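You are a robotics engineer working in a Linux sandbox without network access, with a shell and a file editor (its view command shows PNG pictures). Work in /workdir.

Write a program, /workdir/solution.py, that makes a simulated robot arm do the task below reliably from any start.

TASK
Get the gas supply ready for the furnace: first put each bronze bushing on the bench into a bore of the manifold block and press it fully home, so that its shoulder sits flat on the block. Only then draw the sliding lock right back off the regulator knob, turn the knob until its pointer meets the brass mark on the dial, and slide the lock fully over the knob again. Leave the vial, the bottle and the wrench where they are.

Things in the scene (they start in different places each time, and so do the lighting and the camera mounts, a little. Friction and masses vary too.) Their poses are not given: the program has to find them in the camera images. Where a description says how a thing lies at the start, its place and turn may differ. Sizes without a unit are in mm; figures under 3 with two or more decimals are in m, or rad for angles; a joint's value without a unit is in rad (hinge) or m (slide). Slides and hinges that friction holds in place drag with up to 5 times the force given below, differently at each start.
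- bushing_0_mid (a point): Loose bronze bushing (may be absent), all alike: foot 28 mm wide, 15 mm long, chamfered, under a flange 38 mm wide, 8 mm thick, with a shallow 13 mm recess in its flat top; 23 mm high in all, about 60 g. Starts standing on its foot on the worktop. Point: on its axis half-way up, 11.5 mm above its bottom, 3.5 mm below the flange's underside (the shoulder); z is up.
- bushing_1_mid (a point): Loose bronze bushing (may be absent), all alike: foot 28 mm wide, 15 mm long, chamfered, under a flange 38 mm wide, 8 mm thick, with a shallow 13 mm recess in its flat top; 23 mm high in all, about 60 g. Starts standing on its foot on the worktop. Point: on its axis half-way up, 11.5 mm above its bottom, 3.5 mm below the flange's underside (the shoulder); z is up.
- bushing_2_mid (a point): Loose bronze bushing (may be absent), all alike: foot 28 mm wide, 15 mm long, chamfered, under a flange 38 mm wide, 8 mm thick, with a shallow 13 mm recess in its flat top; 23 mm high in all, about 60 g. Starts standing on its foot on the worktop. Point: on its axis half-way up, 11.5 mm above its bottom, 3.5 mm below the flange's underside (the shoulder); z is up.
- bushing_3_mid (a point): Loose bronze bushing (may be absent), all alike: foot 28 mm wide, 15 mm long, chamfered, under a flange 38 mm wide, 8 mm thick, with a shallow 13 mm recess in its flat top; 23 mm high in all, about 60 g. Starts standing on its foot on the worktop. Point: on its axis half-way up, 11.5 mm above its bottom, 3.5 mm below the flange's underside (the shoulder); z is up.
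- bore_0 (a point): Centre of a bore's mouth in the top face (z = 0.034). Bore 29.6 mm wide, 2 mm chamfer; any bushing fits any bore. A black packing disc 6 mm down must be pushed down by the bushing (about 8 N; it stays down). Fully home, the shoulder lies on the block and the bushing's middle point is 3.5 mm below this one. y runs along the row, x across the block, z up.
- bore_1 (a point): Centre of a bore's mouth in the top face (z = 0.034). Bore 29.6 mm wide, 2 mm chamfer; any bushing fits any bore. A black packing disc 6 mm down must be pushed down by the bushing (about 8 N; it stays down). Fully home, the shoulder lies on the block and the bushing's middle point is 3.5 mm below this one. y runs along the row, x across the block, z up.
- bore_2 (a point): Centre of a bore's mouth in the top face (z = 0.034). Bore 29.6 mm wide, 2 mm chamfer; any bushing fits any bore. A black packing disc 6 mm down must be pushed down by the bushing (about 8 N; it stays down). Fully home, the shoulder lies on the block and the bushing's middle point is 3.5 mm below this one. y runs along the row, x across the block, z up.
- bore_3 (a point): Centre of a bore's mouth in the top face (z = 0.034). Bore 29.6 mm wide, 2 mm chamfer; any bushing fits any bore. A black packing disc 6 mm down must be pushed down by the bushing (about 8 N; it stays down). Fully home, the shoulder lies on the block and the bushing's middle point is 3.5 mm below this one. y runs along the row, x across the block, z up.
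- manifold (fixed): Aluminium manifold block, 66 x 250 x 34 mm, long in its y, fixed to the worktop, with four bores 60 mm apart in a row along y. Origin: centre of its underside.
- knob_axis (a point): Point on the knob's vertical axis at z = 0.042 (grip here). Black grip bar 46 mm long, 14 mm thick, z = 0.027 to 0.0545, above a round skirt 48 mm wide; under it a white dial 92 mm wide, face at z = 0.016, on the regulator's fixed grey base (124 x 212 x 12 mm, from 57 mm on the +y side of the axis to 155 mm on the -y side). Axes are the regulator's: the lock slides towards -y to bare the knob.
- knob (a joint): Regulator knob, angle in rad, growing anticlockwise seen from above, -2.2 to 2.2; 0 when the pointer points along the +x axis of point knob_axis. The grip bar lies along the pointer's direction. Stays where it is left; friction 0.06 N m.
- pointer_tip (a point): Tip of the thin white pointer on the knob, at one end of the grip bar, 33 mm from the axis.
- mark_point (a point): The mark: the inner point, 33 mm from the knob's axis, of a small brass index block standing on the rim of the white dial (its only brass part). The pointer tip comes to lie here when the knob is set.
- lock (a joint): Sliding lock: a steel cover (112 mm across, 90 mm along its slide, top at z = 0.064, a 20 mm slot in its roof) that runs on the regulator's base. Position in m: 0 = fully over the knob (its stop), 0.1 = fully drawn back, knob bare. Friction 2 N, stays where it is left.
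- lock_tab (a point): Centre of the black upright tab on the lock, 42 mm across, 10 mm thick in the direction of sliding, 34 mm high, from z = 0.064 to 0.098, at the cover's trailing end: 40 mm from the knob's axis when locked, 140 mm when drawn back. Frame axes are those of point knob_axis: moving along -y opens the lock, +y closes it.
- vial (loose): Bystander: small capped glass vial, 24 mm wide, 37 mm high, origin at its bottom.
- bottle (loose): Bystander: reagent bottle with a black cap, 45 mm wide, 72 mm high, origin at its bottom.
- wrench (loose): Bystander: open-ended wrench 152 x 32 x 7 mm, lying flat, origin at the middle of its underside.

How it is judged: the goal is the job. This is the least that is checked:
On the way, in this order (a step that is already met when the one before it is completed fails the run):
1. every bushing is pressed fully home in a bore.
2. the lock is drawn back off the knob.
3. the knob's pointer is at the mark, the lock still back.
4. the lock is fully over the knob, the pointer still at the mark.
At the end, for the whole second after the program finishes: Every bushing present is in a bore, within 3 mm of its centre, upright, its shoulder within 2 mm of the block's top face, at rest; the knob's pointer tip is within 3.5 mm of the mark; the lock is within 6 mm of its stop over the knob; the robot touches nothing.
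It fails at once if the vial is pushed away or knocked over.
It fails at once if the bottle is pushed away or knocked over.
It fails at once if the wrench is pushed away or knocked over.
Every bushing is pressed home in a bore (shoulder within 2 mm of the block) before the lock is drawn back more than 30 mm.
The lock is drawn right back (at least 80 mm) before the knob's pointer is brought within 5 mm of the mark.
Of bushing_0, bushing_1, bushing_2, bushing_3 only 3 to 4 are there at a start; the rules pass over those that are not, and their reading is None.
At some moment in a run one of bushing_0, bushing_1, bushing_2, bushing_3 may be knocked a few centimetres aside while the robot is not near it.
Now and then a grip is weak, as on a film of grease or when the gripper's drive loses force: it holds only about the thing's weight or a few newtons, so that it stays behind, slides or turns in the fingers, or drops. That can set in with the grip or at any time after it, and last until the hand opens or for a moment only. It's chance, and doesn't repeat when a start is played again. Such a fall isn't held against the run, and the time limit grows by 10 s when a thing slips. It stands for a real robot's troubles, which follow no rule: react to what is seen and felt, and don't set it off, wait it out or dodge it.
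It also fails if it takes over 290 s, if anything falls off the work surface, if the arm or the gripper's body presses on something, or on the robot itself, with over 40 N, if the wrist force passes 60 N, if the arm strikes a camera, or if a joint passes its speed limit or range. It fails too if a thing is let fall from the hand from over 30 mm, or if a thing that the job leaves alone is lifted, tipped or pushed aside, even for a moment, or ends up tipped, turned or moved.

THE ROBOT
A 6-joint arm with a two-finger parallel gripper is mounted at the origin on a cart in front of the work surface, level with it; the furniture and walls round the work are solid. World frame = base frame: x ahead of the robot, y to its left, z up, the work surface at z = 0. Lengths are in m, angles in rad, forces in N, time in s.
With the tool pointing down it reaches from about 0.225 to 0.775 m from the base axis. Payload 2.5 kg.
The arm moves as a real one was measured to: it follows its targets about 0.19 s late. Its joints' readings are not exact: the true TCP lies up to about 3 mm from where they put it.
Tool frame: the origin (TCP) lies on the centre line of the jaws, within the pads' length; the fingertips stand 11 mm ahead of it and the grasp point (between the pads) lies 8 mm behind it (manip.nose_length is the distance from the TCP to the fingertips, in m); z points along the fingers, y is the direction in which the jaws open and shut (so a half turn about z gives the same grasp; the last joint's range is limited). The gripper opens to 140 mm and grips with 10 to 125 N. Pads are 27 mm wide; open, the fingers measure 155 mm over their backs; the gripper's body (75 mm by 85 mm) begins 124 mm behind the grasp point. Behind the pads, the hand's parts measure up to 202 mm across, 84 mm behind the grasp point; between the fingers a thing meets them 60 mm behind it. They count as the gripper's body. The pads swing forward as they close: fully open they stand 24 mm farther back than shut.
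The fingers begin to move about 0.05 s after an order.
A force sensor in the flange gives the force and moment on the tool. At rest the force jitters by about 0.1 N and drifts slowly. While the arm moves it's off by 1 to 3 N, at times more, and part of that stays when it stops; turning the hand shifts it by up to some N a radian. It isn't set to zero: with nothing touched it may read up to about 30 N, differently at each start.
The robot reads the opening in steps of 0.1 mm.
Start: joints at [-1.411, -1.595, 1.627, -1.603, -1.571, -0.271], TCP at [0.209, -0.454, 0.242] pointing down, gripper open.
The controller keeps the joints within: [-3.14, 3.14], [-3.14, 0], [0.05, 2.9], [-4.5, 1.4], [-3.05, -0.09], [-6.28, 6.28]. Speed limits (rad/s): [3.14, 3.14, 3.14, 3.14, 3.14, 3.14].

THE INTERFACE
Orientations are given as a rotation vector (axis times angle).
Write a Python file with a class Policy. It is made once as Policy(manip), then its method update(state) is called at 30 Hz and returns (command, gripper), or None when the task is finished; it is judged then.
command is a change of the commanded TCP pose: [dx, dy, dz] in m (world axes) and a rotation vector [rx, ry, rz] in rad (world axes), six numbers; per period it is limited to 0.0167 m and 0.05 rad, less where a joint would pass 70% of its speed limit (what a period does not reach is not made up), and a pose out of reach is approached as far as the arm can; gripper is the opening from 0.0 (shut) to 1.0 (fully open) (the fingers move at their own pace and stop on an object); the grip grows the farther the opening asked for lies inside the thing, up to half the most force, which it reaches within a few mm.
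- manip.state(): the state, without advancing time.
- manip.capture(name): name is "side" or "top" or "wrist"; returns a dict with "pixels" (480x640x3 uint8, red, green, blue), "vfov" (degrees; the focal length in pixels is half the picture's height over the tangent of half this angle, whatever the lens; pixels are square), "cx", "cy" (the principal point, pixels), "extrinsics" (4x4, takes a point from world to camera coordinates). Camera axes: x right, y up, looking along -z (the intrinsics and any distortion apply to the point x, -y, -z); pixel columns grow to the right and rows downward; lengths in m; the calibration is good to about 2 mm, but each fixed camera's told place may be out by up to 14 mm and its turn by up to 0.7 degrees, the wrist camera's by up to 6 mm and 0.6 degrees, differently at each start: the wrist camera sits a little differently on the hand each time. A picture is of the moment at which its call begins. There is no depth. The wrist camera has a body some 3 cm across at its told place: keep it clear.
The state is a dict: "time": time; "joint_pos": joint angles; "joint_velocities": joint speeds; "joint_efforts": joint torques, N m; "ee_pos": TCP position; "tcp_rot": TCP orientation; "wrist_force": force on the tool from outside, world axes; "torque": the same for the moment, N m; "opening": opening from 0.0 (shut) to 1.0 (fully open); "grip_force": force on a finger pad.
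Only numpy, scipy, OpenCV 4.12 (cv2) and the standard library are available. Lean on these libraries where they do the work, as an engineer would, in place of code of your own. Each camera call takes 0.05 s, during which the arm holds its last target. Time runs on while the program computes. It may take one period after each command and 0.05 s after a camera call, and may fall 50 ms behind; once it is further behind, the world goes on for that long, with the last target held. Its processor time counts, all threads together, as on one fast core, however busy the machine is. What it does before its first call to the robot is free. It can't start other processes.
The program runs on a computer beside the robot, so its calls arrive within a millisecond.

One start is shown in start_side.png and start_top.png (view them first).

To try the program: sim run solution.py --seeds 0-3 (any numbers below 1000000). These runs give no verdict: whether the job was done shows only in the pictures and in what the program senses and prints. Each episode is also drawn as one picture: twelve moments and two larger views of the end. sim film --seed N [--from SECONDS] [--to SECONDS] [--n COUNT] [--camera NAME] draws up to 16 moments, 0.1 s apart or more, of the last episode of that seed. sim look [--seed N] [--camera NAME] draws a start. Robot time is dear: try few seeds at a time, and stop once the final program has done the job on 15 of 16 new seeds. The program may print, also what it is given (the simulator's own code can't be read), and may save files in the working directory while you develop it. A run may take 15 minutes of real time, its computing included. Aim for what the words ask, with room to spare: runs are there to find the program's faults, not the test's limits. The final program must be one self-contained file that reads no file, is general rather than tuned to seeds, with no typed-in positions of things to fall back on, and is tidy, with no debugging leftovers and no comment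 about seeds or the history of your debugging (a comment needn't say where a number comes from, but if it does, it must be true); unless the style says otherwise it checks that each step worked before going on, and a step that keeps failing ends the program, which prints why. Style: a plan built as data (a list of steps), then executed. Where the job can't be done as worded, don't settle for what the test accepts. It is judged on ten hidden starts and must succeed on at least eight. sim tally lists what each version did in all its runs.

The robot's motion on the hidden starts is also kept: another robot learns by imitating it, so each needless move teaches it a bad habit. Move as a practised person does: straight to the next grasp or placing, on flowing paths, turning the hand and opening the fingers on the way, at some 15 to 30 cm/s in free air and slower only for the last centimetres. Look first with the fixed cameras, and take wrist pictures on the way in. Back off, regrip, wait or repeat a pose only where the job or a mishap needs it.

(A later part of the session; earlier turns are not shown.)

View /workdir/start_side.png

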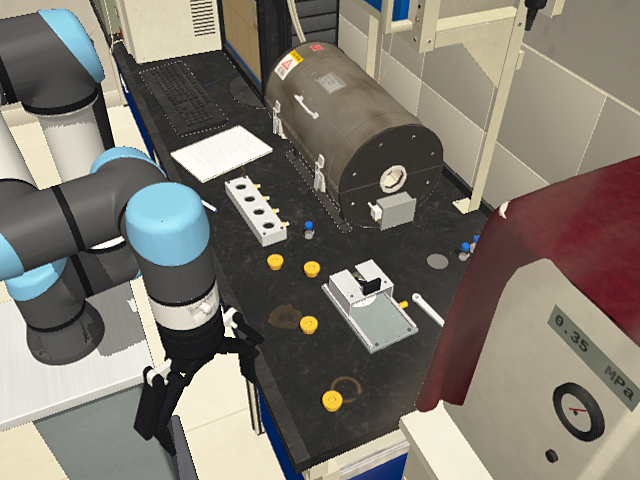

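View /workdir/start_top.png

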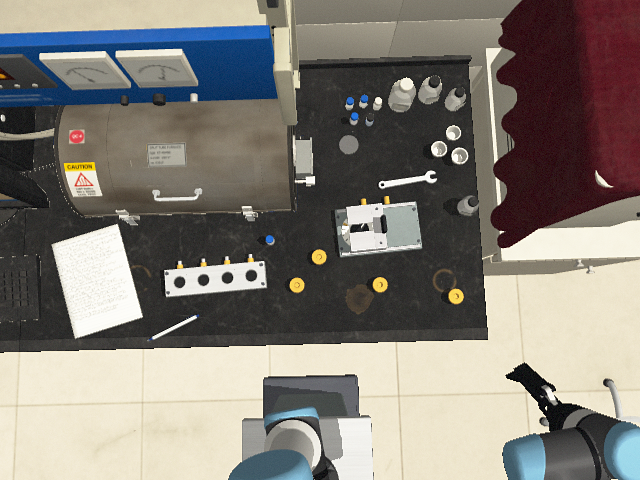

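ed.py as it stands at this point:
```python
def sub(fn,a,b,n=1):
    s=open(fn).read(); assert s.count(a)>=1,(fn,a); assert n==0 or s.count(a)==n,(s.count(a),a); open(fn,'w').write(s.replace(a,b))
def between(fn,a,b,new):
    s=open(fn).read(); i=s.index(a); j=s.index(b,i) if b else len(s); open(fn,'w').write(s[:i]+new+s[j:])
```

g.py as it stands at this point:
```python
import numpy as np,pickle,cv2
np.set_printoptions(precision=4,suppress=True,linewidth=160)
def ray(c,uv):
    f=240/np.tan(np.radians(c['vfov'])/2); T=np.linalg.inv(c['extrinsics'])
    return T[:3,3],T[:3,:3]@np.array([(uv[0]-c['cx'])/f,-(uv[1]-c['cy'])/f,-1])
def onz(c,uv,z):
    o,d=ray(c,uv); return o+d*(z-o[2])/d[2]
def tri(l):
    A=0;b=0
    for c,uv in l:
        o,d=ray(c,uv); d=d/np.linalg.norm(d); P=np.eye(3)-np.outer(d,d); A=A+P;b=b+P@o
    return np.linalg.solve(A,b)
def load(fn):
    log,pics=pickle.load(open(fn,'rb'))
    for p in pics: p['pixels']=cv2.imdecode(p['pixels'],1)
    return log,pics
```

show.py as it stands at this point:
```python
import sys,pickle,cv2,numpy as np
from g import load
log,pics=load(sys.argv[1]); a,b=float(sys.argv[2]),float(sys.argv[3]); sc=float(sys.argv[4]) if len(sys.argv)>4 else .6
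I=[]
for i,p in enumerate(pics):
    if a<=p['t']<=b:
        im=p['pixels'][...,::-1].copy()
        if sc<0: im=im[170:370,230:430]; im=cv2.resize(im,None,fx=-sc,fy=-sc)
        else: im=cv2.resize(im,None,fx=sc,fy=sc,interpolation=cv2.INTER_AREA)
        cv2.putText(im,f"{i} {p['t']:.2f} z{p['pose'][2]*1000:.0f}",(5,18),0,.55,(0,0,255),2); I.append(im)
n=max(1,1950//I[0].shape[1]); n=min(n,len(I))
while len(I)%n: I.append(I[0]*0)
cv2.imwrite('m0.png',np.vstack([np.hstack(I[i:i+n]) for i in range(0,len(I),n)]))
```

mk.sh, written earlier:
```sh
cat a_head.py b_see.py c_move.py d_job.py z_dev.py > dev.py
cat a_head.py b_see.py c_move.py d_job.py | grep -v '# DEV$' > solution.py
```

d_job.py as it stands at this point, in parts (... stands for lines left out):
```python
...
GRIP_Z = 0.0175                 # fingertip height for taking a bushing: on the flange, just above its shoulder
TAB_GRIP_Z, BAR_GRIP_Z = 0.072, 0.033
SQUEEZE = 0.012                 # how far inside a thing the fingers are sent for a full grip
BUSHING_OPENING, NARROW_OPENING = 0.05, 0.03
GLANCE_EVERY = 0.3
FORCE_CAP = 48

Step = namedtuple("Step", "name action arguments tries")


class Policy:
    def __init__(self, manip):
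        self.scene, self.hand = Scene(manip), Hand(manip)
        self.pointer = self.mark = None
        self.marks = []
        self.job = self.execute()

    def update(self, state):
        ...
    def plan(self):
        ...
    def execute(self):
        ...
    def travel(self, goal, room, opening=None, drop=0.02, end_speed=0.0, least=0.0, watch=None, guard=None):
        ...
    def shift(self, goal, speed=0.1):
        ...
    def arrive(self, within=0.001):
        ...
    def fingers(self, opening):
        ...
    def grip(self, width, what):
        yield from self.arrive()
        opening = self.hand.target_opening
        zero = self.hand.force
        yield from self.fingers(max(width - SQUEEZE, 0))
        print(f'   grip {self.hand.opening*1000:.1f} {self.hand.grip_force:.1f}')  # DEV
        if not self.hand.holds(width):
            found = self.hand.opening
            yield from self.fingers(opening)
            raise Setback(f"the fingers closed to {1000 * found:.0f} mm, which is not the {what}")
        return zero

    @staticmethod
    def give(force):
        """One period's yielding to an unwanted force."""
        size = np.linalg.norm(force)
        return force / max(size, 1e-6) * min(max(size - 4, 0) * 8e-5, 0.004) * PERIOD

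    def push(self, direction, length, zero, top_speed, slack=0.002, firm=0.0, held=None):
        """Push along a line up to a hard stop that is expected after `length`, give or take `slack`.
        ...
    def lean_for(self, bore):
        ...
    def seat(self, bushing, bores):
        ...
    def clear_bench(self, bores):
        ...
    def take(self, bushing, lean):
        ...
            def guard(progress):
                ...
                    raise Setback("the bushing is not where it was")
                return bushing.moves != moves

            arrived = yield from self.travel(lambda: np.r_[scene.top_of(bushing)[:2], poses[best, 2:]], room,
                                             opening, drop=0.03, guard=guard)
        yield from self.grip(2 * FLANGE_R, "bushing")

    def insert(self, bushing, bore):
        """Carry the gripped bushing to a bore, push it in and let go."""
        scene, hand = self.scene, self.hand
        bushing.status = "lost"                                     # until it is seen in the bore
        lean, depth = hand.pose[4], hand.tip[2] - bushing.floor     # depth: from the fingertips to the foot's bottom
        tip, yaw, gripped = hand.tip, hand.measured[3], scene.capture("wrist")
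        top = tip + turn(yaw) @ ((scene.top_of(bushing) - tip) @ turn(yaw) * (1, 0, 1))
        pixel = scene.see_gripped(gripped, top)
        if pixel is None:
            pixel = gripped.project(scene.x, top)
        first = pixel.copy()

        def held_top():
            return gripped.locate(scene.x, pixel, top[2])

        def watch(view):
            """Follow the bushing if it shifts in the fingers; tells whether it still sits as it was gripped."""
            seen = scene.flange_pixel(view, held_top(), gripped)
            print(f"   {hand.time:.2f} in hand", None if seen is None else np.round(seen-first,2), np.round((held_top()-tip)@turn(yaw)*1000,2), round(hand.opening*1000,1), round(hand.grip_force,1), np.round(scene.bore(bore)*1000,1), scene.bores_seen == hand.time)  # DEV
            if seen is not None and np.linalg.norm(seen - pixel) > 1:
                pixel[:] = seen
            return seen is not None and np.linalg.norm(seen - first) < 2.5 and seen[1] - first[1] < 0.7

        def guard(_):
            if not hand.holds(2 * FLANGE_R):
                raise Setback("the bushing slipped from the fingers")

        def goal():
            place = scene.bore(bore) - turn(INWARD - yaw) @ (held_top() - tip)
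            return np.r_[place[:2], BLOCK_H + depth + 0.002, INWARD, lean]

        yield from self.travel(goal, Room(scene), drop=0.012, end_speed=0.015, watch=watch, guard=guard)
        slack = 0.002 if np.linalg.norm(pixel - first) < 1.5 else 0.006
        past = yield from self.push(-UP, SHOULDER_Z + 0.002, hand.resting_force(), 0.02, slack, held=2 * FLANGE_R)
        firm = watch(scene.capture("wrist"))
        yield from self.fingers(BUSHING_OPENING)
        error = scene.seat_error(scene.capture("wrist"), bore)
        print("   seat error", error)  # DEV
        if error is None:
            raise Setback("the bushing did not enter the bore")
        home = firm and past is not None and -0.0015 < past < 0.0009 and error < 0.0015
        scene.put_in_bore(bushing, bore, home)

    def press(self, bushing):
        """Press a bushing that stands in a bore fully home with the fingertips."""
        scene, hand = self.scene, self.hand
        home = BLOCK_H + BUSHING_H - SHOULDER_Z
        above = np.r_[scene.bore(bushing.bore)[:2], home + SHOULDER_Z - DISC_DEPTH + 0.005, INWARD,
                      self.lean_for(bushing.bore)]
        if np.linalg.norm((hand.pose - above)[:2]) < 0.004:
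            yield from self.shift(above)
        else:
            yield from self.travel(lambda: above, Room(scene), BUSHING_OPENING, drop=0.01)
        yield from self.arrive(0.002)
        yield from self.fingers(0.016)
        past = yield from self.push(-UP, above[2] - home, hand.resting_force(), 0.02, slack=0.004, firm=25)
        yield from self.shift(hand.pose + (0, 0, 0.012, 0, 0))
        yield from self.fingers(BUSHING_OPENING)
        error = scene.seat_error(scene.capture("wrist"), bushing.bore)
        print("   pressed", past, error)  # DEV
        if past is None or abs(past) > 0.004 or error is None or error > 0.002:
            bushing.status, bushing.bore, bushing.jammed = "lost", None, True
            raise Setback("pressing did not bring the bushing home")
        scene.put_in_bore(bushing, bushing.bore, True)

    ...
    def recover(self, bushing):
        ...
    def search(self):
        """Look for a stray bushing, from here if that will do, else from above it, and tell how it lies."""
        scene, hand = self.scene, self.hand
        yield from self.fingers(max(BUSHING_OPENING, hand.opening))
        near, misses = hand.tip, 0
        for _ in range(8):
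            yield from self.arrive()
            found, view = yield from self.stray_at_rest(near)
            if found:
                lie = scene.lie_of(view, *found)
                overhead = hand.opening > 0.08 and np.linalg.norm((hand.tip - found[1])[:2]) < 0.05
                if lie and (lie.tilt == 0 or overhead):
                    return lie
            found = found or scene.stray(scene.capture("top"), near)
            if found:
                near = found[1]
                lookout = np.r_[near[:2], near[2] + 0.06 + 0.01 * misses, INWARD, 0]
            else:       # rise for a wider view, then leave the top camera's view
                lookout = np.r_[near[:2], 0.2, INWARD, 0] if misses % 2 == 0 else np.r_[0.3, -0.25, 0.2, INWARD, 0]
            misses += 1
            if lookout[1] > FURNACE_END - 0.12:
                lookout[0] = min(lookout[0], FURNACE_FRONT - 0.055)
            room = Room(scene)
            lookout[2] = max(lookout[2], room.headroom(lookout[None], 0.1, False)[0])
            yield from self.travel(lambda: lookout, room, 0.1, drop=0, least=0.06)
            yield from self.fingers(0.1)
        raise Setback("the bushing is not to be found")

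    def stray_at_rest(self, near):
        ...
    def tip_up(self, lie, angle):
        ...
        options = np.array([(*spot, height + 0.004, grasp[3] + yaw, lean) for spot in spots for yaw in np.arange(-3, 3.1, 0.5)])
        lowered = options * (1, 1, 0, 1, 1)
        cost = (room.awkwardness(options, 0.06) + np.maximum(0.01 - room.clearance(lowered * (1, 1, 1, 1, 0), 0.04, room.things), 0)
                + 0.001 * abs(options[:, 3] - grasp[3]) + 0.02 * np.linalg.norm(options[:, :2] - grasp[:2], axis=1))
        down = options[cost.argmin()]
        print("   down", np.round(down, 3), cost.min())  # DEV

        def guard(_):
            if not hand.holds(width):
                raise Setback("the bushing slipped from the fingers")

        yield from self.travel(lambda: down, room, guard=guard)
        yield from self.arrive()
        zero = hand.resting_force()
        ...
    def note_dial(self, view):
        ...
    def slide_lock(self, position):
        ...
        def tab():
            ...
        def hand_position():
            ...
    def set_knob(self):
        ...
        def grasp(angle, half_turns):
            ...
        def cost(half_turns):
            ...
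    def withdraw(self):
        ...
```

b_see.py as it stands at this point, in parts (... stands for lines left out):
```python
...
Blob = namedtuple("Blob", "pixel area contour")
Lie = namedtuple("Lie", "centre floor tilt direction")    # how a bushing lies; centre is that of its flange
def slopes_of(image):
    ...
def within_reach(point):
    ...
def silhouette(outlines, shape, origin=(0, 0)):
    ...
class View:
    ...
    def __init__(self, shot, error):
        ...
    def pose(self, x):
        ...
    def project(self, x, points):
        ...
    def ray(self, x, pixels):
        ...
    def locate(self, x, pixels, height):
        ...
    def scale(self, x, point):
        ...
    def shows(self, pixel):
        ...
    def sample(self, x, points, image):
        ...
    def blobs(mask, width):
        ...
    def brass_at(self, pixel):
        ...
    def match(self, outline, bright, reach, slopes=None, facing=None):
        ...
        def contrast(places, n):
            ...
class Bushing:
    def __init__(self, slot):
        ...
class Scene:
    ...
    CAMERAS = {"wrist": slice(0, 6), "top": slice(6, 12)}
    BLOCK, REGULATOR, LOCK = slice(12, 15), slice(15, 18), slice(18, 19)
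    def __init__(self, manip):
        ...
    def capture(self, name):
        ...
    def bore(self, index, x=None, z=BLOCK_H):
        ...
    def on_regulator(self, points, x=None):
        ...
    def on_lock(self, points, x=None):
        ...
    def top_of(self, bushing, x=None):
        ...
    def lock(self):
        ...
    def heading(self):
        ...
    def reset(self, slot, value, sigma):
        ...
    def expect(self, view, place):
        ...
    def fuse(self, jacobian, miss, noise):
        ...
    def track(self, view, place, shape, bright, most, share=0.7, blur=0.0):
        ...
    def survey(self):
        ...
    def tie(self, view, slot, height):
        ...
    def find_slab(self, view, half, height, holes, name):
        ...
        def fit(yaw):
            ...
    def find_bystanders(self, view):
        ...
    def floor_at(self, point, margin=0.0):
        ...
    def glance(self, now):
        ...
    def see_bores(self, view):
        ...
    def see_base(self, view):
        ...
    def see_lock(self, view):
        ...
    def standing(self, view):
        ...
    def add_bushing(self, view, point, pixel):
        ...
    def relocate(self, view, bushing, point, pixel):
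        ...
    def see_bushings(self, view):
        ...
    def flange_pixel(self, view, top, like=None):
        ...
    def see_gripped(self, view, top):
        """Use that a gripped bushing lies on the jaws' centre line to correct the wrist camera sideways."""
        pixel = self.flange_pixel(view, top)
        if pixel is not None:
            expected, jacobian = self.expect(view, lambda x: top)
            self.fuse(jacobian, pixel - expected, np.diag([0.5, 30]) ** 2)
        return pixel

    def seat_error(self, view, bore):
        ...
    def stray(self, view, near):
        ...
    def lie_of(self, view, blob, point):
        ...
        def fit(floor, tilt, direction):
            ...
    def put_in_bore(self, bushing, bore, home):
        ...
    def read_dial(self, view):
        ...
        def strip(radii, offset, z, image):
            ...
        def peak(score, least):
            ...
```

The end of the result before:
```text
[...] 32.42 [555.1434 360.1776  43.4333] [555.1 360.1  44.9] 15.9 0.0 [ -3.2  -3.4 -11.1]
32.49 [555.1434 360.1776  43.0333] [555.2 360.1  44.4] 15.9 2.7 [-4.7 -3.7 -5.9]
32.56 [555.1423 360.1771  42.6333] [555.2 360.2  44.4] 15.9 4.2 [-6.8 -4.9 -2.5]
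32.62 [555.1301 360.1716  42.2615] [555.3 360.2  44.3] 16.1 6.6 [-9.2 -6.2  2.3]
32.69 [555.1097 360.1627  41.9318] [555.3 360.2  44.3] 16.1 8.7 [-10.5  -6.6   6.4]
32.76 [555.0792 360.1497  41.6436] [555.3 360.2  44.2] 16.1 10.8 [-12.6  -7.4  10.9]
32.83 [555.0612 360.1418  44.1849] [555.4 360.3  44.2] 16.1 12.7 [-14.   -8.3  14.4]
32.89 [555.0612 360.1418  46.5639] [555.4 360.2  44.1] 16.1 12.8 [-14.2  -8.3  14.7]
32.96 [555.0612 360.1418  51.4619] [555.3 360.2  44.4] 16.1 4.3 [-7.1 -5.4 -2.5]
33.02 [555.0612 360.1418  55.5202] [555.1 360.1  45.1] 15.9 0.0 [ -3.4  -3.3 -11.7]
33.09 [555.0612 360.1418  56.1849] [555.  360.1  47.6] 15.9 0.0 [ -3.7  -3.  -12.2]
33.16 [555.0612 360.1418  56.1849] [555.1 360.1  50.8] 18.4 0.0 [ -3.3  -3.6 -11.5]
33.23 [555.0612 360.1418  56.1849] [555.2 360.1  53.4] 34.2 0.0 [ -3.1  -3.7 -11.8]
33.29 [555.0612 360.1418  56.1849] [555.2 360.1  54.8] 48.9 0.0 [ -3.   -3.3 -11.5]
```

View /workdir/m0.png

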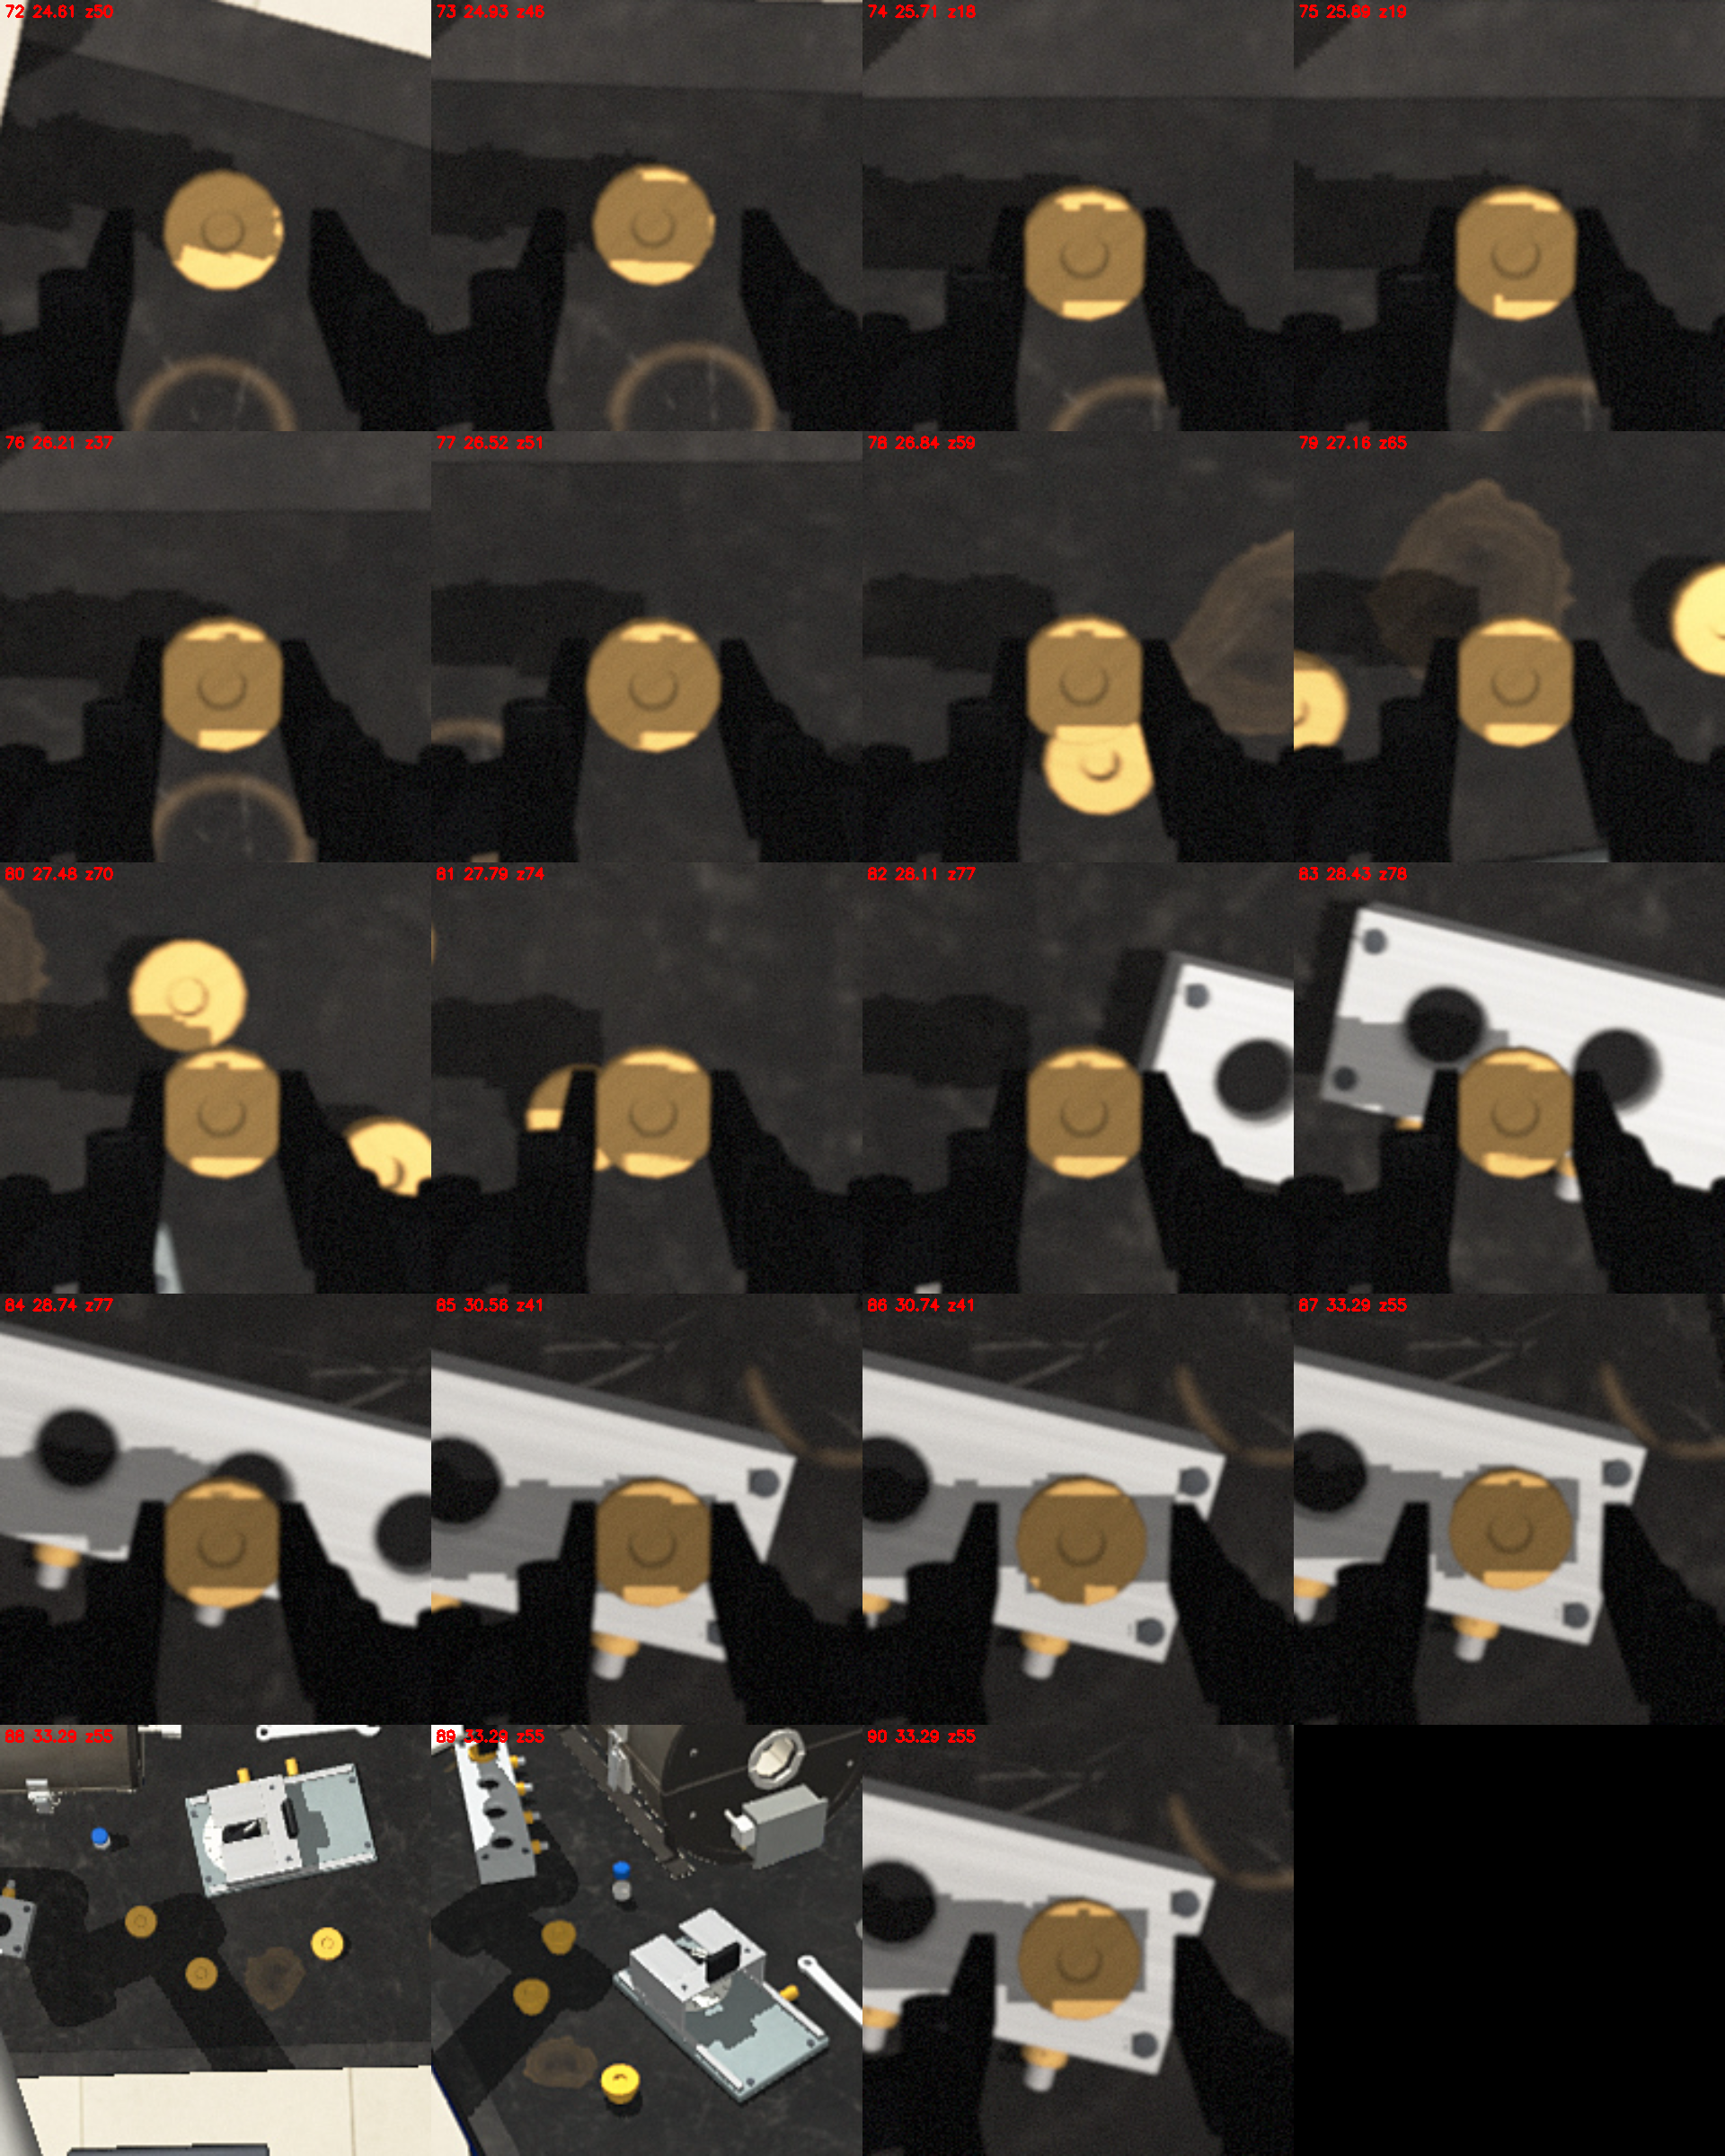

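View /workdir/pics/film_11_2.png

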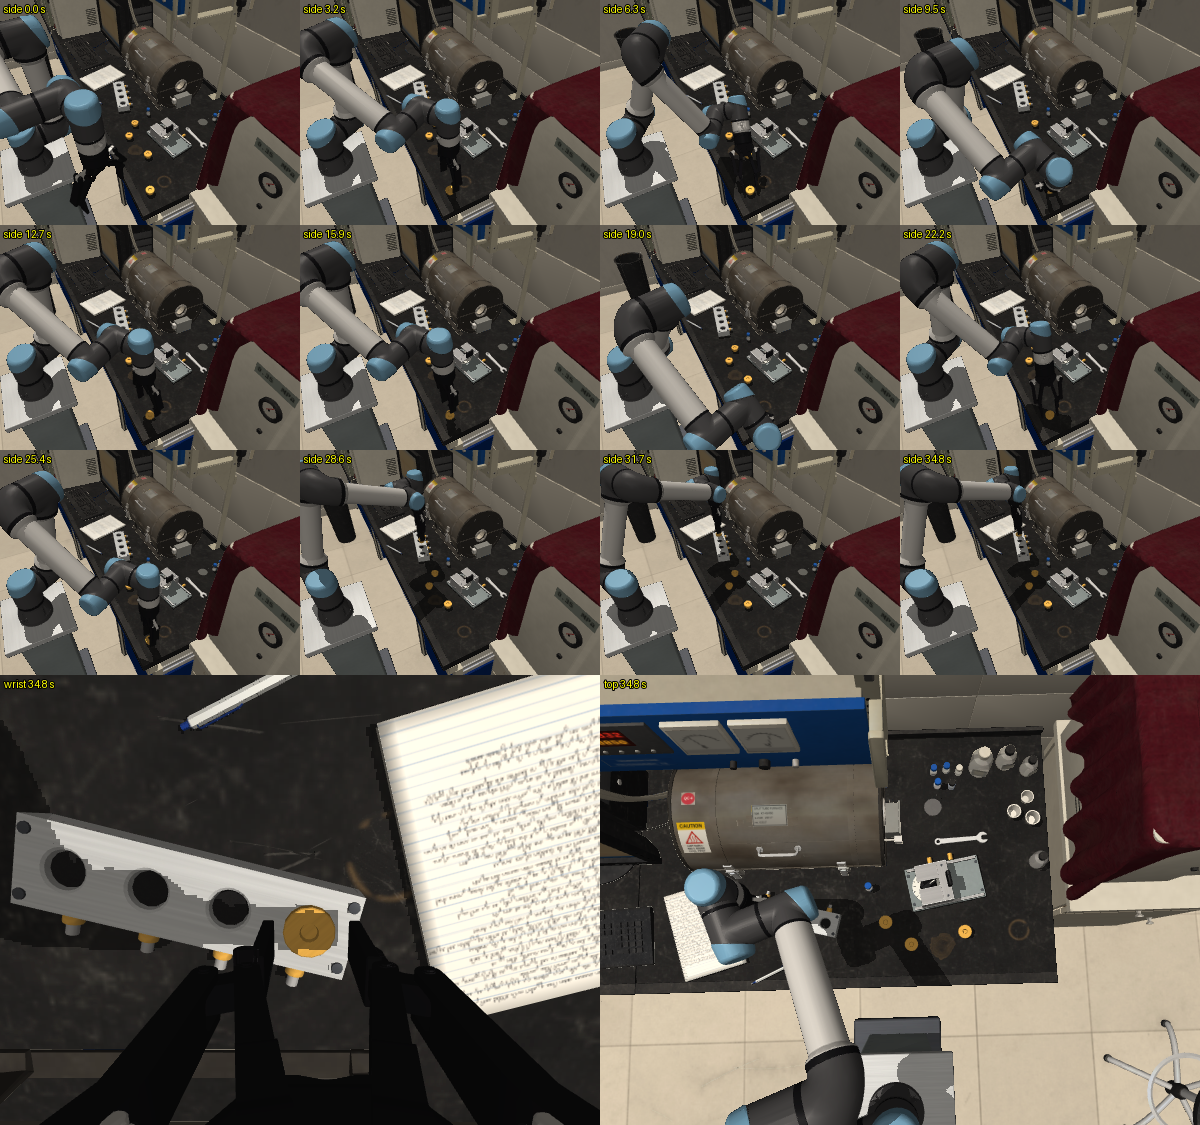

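```bash
cd /workdir; python3 - <<'E'
from ed import *
between('d_job.py',"    def insert(","    def press(",'''    def insert(self, bushing, bore):
        """Carry the gripped bushing to a bore, push it in and let go."""
        scene, hand = self.scene, self.hand
        bushing.status = "lost"         # until it is seen in the bore
        load, lean = Load(scene, hand, bushing), hand.pose[4]

        def goal():
            top = scene.bore(bore, z=BLOCK_H + BUSHING_H + 0.002)
            return np.r_[top - load.offset(INWARD), INWARD, lean]

        yield from self.travel(goal, Room(scene), drop=0.012, end_speed=0.015, watch=load.follow,
                               guard=lambda _: self.check_hold(2 * FLANGE_R))
        past = yield from self.push(-UP, SHOULDER_Z + 0.002, hand.resting_force(), 0.02,
                                    slack=0.005 if load.slipped else 0.002, held=2 * FLANGE_R)
        firm = load.unmoved(scene.capture("wrist"))
        yield from self.fingers(BUSHING_OPENING)
        error = scene.seat_error(scene.capture("wrist"), bore)
        print("   firm", firm, "seat error", error)  # DEV
        if error is None:
            raise Setback("the bushing did not enter the bore")
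        scene.put_in_bore(bushing, bore, firm and past is not None and -0.0015 < past < 0.0009 and error < 0.002)

''')
sub('d_job.py',"class Policy:",'''class Load:
    """Where a gripped bushing sits in the hand, kept as its pixel in the wrist picture taken at the grip."""

    def __init__(self, scene, hand, bushing):
        self.scene, self.tip, self.yaw = scene, hand.tip, hand.measured[3]
        self.view = scene.capture("wrist")
        top = self.tip + turn(self.yaw) @ ((scene.top_of(bushing) - self.tip) @ turn(self.yaw) * (1, 0, 1))
        self.pixel = scene.see_gripped(self.view, top)
        self.height = self.first_height = top[2]
        self.slipped = False

    def top(self):
        return self.view.locate(self.scene.x, self.pixel, self.height)

    def offset(self, yaw):
        """From the fingertips to the bushing's top, with the hand turned to this yaw."""
        return turn(yaw - self.yaw) @ (self.top() - self.tip)

    def shift_in(self, view):
        seen = self.scene.flange_pixel(view, self.top(), self.view)
        print("   in hand", None if seen is None else np.round(seen - self.pixel, 2), np.round(self.offset(0) * 1000, 2))  # DEV
        return None if seen is None else seen - self.pixel

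    def follow(self, view):
        """Take any shift in the picture as, first of all, the bushing's sinking in a weak grip."""
        shift = self.shift_in(view)
        if shift is not None and np.linalg.norm(shift) > 1:
            sinking = self.view.project(self.scene.x, self.top() - 0.001 * UP) - self.pixel
            height = self.height - 0.001 * (shift @ sinking) / (sinking @ sinking)
            self.height = np.clip(height, self.first_height - 0.006, self.first_height)
            self.pixel, self.slipped = self.pixel + shift, True

    def unmoved(self, view):
        """Whether pushing has not shifted it; sliding up the pads moves it down the picture."""
        shift = self.shift_in(view)
        return shift is not None and np.linalg.norm(shift) < 2.5 and shift[1] < 0.7


class Policy:''')
sub('b_see.py','''correct the wrist camera sideways."""
        pixel = self.flange_pixel(view, top)
        if pixel is not None:
            expected, jacobian = self.expect(view, lambda x: top)
            self.fuse(jacobian, pixel - expected, np.diag([0.5, 30]) ** 2)
''','''correct the wrist camera; gives its pixel."""
        pixel = self.flange_pixel(view, top)
        expected, jacobian = self.expect(view, lambda x: top)
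        if pixel is None:
            return expected
        self.fuse(jacobian, pixel - expected, np.diag([0.5, 30]) ** 2)
''')
between('d_job.py',"        def guard(_):\n            if not hand.holds(width)","        yield from self.arrive()\n        zero = hand.resting","        yield from self.travel(lambda: down, room, guard=lambda _: self.check_hold(width))\n")
sub('d_job.py',"    @staticmethod\n    def give",'''    def check_hold(self, width):
        if not self.hand.holds(width):
            raise Setback("the bushing slipped from the fingers")

    @staticmethod
    def give''')
sub('d_job.py',"error is None or error > 0.002:","error is None or error > 0.003:")
E
sh mk.sh; (cat dev.py; echo "INVERT=1"; cat hook.py) > devB.py; sim run devB.py --seeds 7 | grep -v "in hand" | sed 's/np.float64//g'
```

```text
seed 7: ran (44.4 s, 0.17 s of it while the program computed)
  peaks (forces smoothed over 0.04 s; joint_speed as a share of its limit): {'wrist_N': 29.58, 'joint_speed': 0.46}
  printed:
       lie [(0.955), (0.956), (0.965), (0.967), (0.966), (0.985), (0.93)] Lie(centre=array([ 0.37905819, -0.21378628,  0.019     ]), floor=0.0, tilt=0, direction=0)
       tip up [ 0.378 -0.217  0.016 -1.842 -0.812] 0.4375 0.0034875
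       grip 33.2 62.3
       down [ 0.379 -0.214  0.019 -1.842  0.438] 7.260086552607134e-05
       set down 0.00021227763485273145 6.328102389144166
       lie [(0.974), (0.979), (0.975), (0.957), (0.948), (0.94), (0.94)] Lie(centre=array([ 0.38017285, -0.2149867 ,  0.01920648]), floor=0.0, tilt=(1.2160906747839564), direction=(4.45))
       lie [(0.899), (0.931), (0.947), (0.913), (0.874), (0.814), (0.868)] Lie(centre=array([ 0.381258  , -0.21684652,  0.01920648]), floor=0.0, tilt=(1.2160906747839564), direction=(4.55))
       tip up [ 0.381 -0.221  0.016 -1.733 -0.91 ] 0.49 0.0038584073464102064
       grip 33.1 62.3
       down [ 0.381 -0.217  0.013 -1.733  0.49 ] 7.895037396899514e-05
       set down 0.0012670249465403377 4.736153502522074
     22.0 s  done: upset
       lie [(0.905), (0.908), (0.911), (0.909), (0.91), (0.913), (0.979)] Lie(centre=array([ 0.3827214 , -0.21761987,  0.004     ]), floor=0.0, tilt=3.141592653589793, direction=0)
       lie [(0.889), (0.887), (0.891), (0.889), (0.888), (0.901), (0.987)] Lie(centre=array([ 0.38400916, -0.22034294,  0.004     ]), floor=0.0, tilt=3.141592653589793, direction=0)
       tip up [ 0.384 -0.22   0.019 -3.142 -0.7  ] 0.7 0.0034999999999999996
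       grip 21.7 61.0
       down [ 0.384 -0.22   0.026 -2.642  0.7  ] 0.0005
       set down 0.0013219933752628803 4.4979960597698545
       lie [(0.913), (0.926), (0.932), (0.93), (0.928), (0.987), (0.865)] Lie(centre=array([ 0.36569519, -0.22885442,  0.019     ]), floor=0.0, tilt=0, direction=0)
       take at [ 0.365 -0.23   0.018 -3.142  0.   ] gap 0.127
       grip 32.9 60.9
       push: left -1.20 drag 6.6 against 18.1 side [-6.2 -2.4  0. ] open 32.8
       firm True seat error 6.323330615518471e-05
       push: left 2.06 drag 0.8 against 27.0 side [-10.8  -3.3   0. ] open 16.1
       pressed -0.0020613405335379587 0.00016960807277651324
     42.8 s  done: seat bushing 1
    d/run_558530.pkl [-0.0042 -0.0002  0.0018 -0.0053 -0.0048  0.0078]
seed 7 drawn, picture: /workdir/pics/film_12_7.png
1 run
```

```bash
cd /workdir; python3 -c "
from g import *
log,pics=load('d/run_558530.pkl')
for st,p,m,g in log[::2]:
  if 34<st['time']<40.5: print(round(st['time'],2),p[:3]*1000,(m[:3]*1000).round(1),round(st['opening']*140,1),round(st['grip_force'],1),(st['wrist_force']).round(1))
" | awk 'NR%2'; python3 show.py d/run_558530.pkl 34.5 41 -1.9
```

View /workdir/m0.png

```text
34.03 [ 367.3971 -228.3987   51.9549] [ 369.9 -226.5   53.7] 50.0 0.0 [  0.2 -11.2   0.6]
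34.22 [ 364.7679 -229.6617   45.8077] [ 367.8 -227.8   52.1] 50.0 0.0 [  0.8 -10.7   1.3]
34.35 [ 364.663  -229.6592   31.6196] [ 366.7 -228.9   49.2] 50.0 0.0 [  1.3 -11.1   2.1]
34.53 [ 364.5577 -229.6635   20.2205] [ 365.1 -229.5   35. ] 50.0 0.0 [  0.  -11.5   0.4]
34.67 [ 364.4931 -229.6669   17.5   ] [ 364.8 -229.7   26.6] 50.0 0.0 [ -0.2 -11.    1.2]
34.8 [ 364.4931 -229.6669   17.5   ] [ 364.6 -229.6   20.5] 50.0 0.0 [ -0.1 -11.    1.2]
34.93 [ 364.4931 -229.6669   17.5   ] [ 364.5 -229.6   18.3] 50.0 0.0 [  0.1 -11.2   0.8]
35.07 [ 364.4931 -229.6669   17.5   ] [ 364.7 -229.8   17.9] 33.2 57.2 [-3.3 -6.7 28.4]
35.25 [ 364.4931 -229.6669   22.9813] [ 364.9 -230.    18.2] 32.9 61.0 [-1.7 -8.9 14.8]
35.43 [ 367.6876 -221.4048   38.819 ] [ 364.4 -229.5   22.8] 32.8 61.4 [  0.3 -11.2  -0.2]
35.57 [ 377.2314 -196.7214   45.9598] [ 365.8 -226.1   31.4] 32.8 61.4 [ -0.4 -12.1  -0.4]
35.75 [ 391.784  -159.0837   52.7663] [ 376.1 -201.    43.4] 32.8 61.4 [ -0.  -10.   -0.2]
35.88 [ 407.7024 -117.9134   58.457 ] [ 385.7 -176.6   49.2] 32.8 61.4 [ -0.6 -12.9   0.3]
36.07 [422.4291 -79.8687  62.693 ] [ 404.8 -128.6   56.8] 32.8 61.4 [ 0.9 -9.3 -0.3]
36.2 [438.4468 -38.5105  66.6457] [415.9 -99.3  60.4] 32.8 61.4 [ -0.9 -13.2   0.4]
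36.38 [453.2427  -0.3007  69.7334] [435.3 -49.8  65.6] 32.8 61.4 [ 0.3 -8.6  0.3]
36.52 [469.3597  41.3217  72.5909] [446.6 -20.1  68.1] 32.8 61.4 [ -0.2 -12.2  -0.2]
36.7 [484.4382  79.5742  74.7204] [466.2  29.8  72. ] 32.8 61.4 [ 0.7 -9.6 -0.3]
36.83 [500.9183 121.2341  76.524 ] [477.6  59.6  73.7] 32.8 61.4 [ -1.1 -12.5   0.2]
37.02 [515.9913 159.5043  77.5127] [497.6 109.6  76.3] 32.8 61.4 [ 1.7 -9.9  0.9]
37.15 [532.2532 201.1026  77.7503] [509.1 139.5  77.2] 32.8 61.4 [  0.2 -12.9   0.7]
37.33 [547.0543 239.2989  76.3677] [529.  189.6  78. ] 32.8 61.4 [ 1.2 -8.5  1.1]
37.47 [558.6786 269.3336  72.8862] [540.3 219.3  77.3] 32.8 61.4 [ -0.5 -11.4  -0.5]
37.65 [563.3781 281.5038  63.458 ] [555.5 259.5  73.7] 32.8 61.4 [ 0.2 -9.5  0.2]
37.78 [563.3367 281.4113  56.502 ] [560.8 274.   68.8] 32.8 61.4 [ 1.2 -9.7  0.6]
37.92 [563.3328 281.4025  54.0514] [562.5 279.4  61.1] 32.8 61.4 [ -0.  -10.6   0.3]
38.05 [563.3328 281.4025  51.3847] [563.  280.9  56.4] 32.8 61.4 [  0.2 -11.1   0.5]
38.18 [563.3328 281.4025  48.7181] [563.2 281.3  53.2] 32.8 61.4 [  0.2 -10.9   0.8]
38.32 [563.3328 281.4025  46.1818] [563.3 281.4  50.4] 32.8 61.4 [  0.4 -10.7   1. ]
38.45 [563.3328 281.4025  44.5995] [563.3 281.4  47.7] 32.8 61.4 [  0.1 -11.2   0.6]
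38.58 [563.3328 281.4025  43.6847] [563.4 281.4  46.1] 32.8 62.0 [ -2.1 -12.    7.2]
38.72 [563.3328 281.4025  42.8847] [563.4 281.4  44.8] 32.8 62.0 [ -1.9 -11.8   7.6]
38.85 [563.3328 281.4025  42.0847] [563.4 281.4  43.9] 32.8 62.0 [ -2.1 -12.    7.9]
38.98 [563.3328 281.4025  41.2847] [563.4 281.5  43.1] 32.8 62.0 [ -2.1 -11.5   7.4]
39.12 [563.3328 281.4025  40.4847] [563.4 281.5  42.2] 32.8 62.0 [ -1.9 -11.6   7.7]
39.25 [563.3328 281.4025  39.6847] [563.4 281.4  41.4] 32.8 62.0 [ -2.  -11.9   7.6]
39.38 [563.3328 281.4025  38.8847] [563.4 281.5  40.6] 32.8 62.0 [ -2.4 -11.8   7.5]
39.52 [563.3328 281.4025  38.0847] [563.4 281.4  39.8] 32.8 62.0 [ -2.2 -11.9   7.4]
39.65 [563.3328 281.4025  37.2847] [563.4 281.5  39. ] 32.8 62.0 [ -2.6 -11.9   7.9]
39.78 [563.3328 281.4025  36.4847] [563.4 281.4  38.2] 32.8 62.0 [ -2.3 -12.1   7.8]
39.92 [563.314  281.3945  35.7497] [563.6 281.5  37.9] 32.8 62.7 [ -5.  -12.8  17. ]
40.1 [563.314  281.3945  37.8521] [563.8 281.6  37.9] 35.3 28.8 [  0.3 -10.8   1. ]
40.28 [563.3368 281.5281  42.5571] [563.3 281.4  37.7] 50.0 0.0 [  0.7 -10.5   1.1]
40.42 [563.3909 281.8449  53.7097] [563.2 281.4  40.1] 50.0 0.0 [  0.1 -11.8  -0.1]
```

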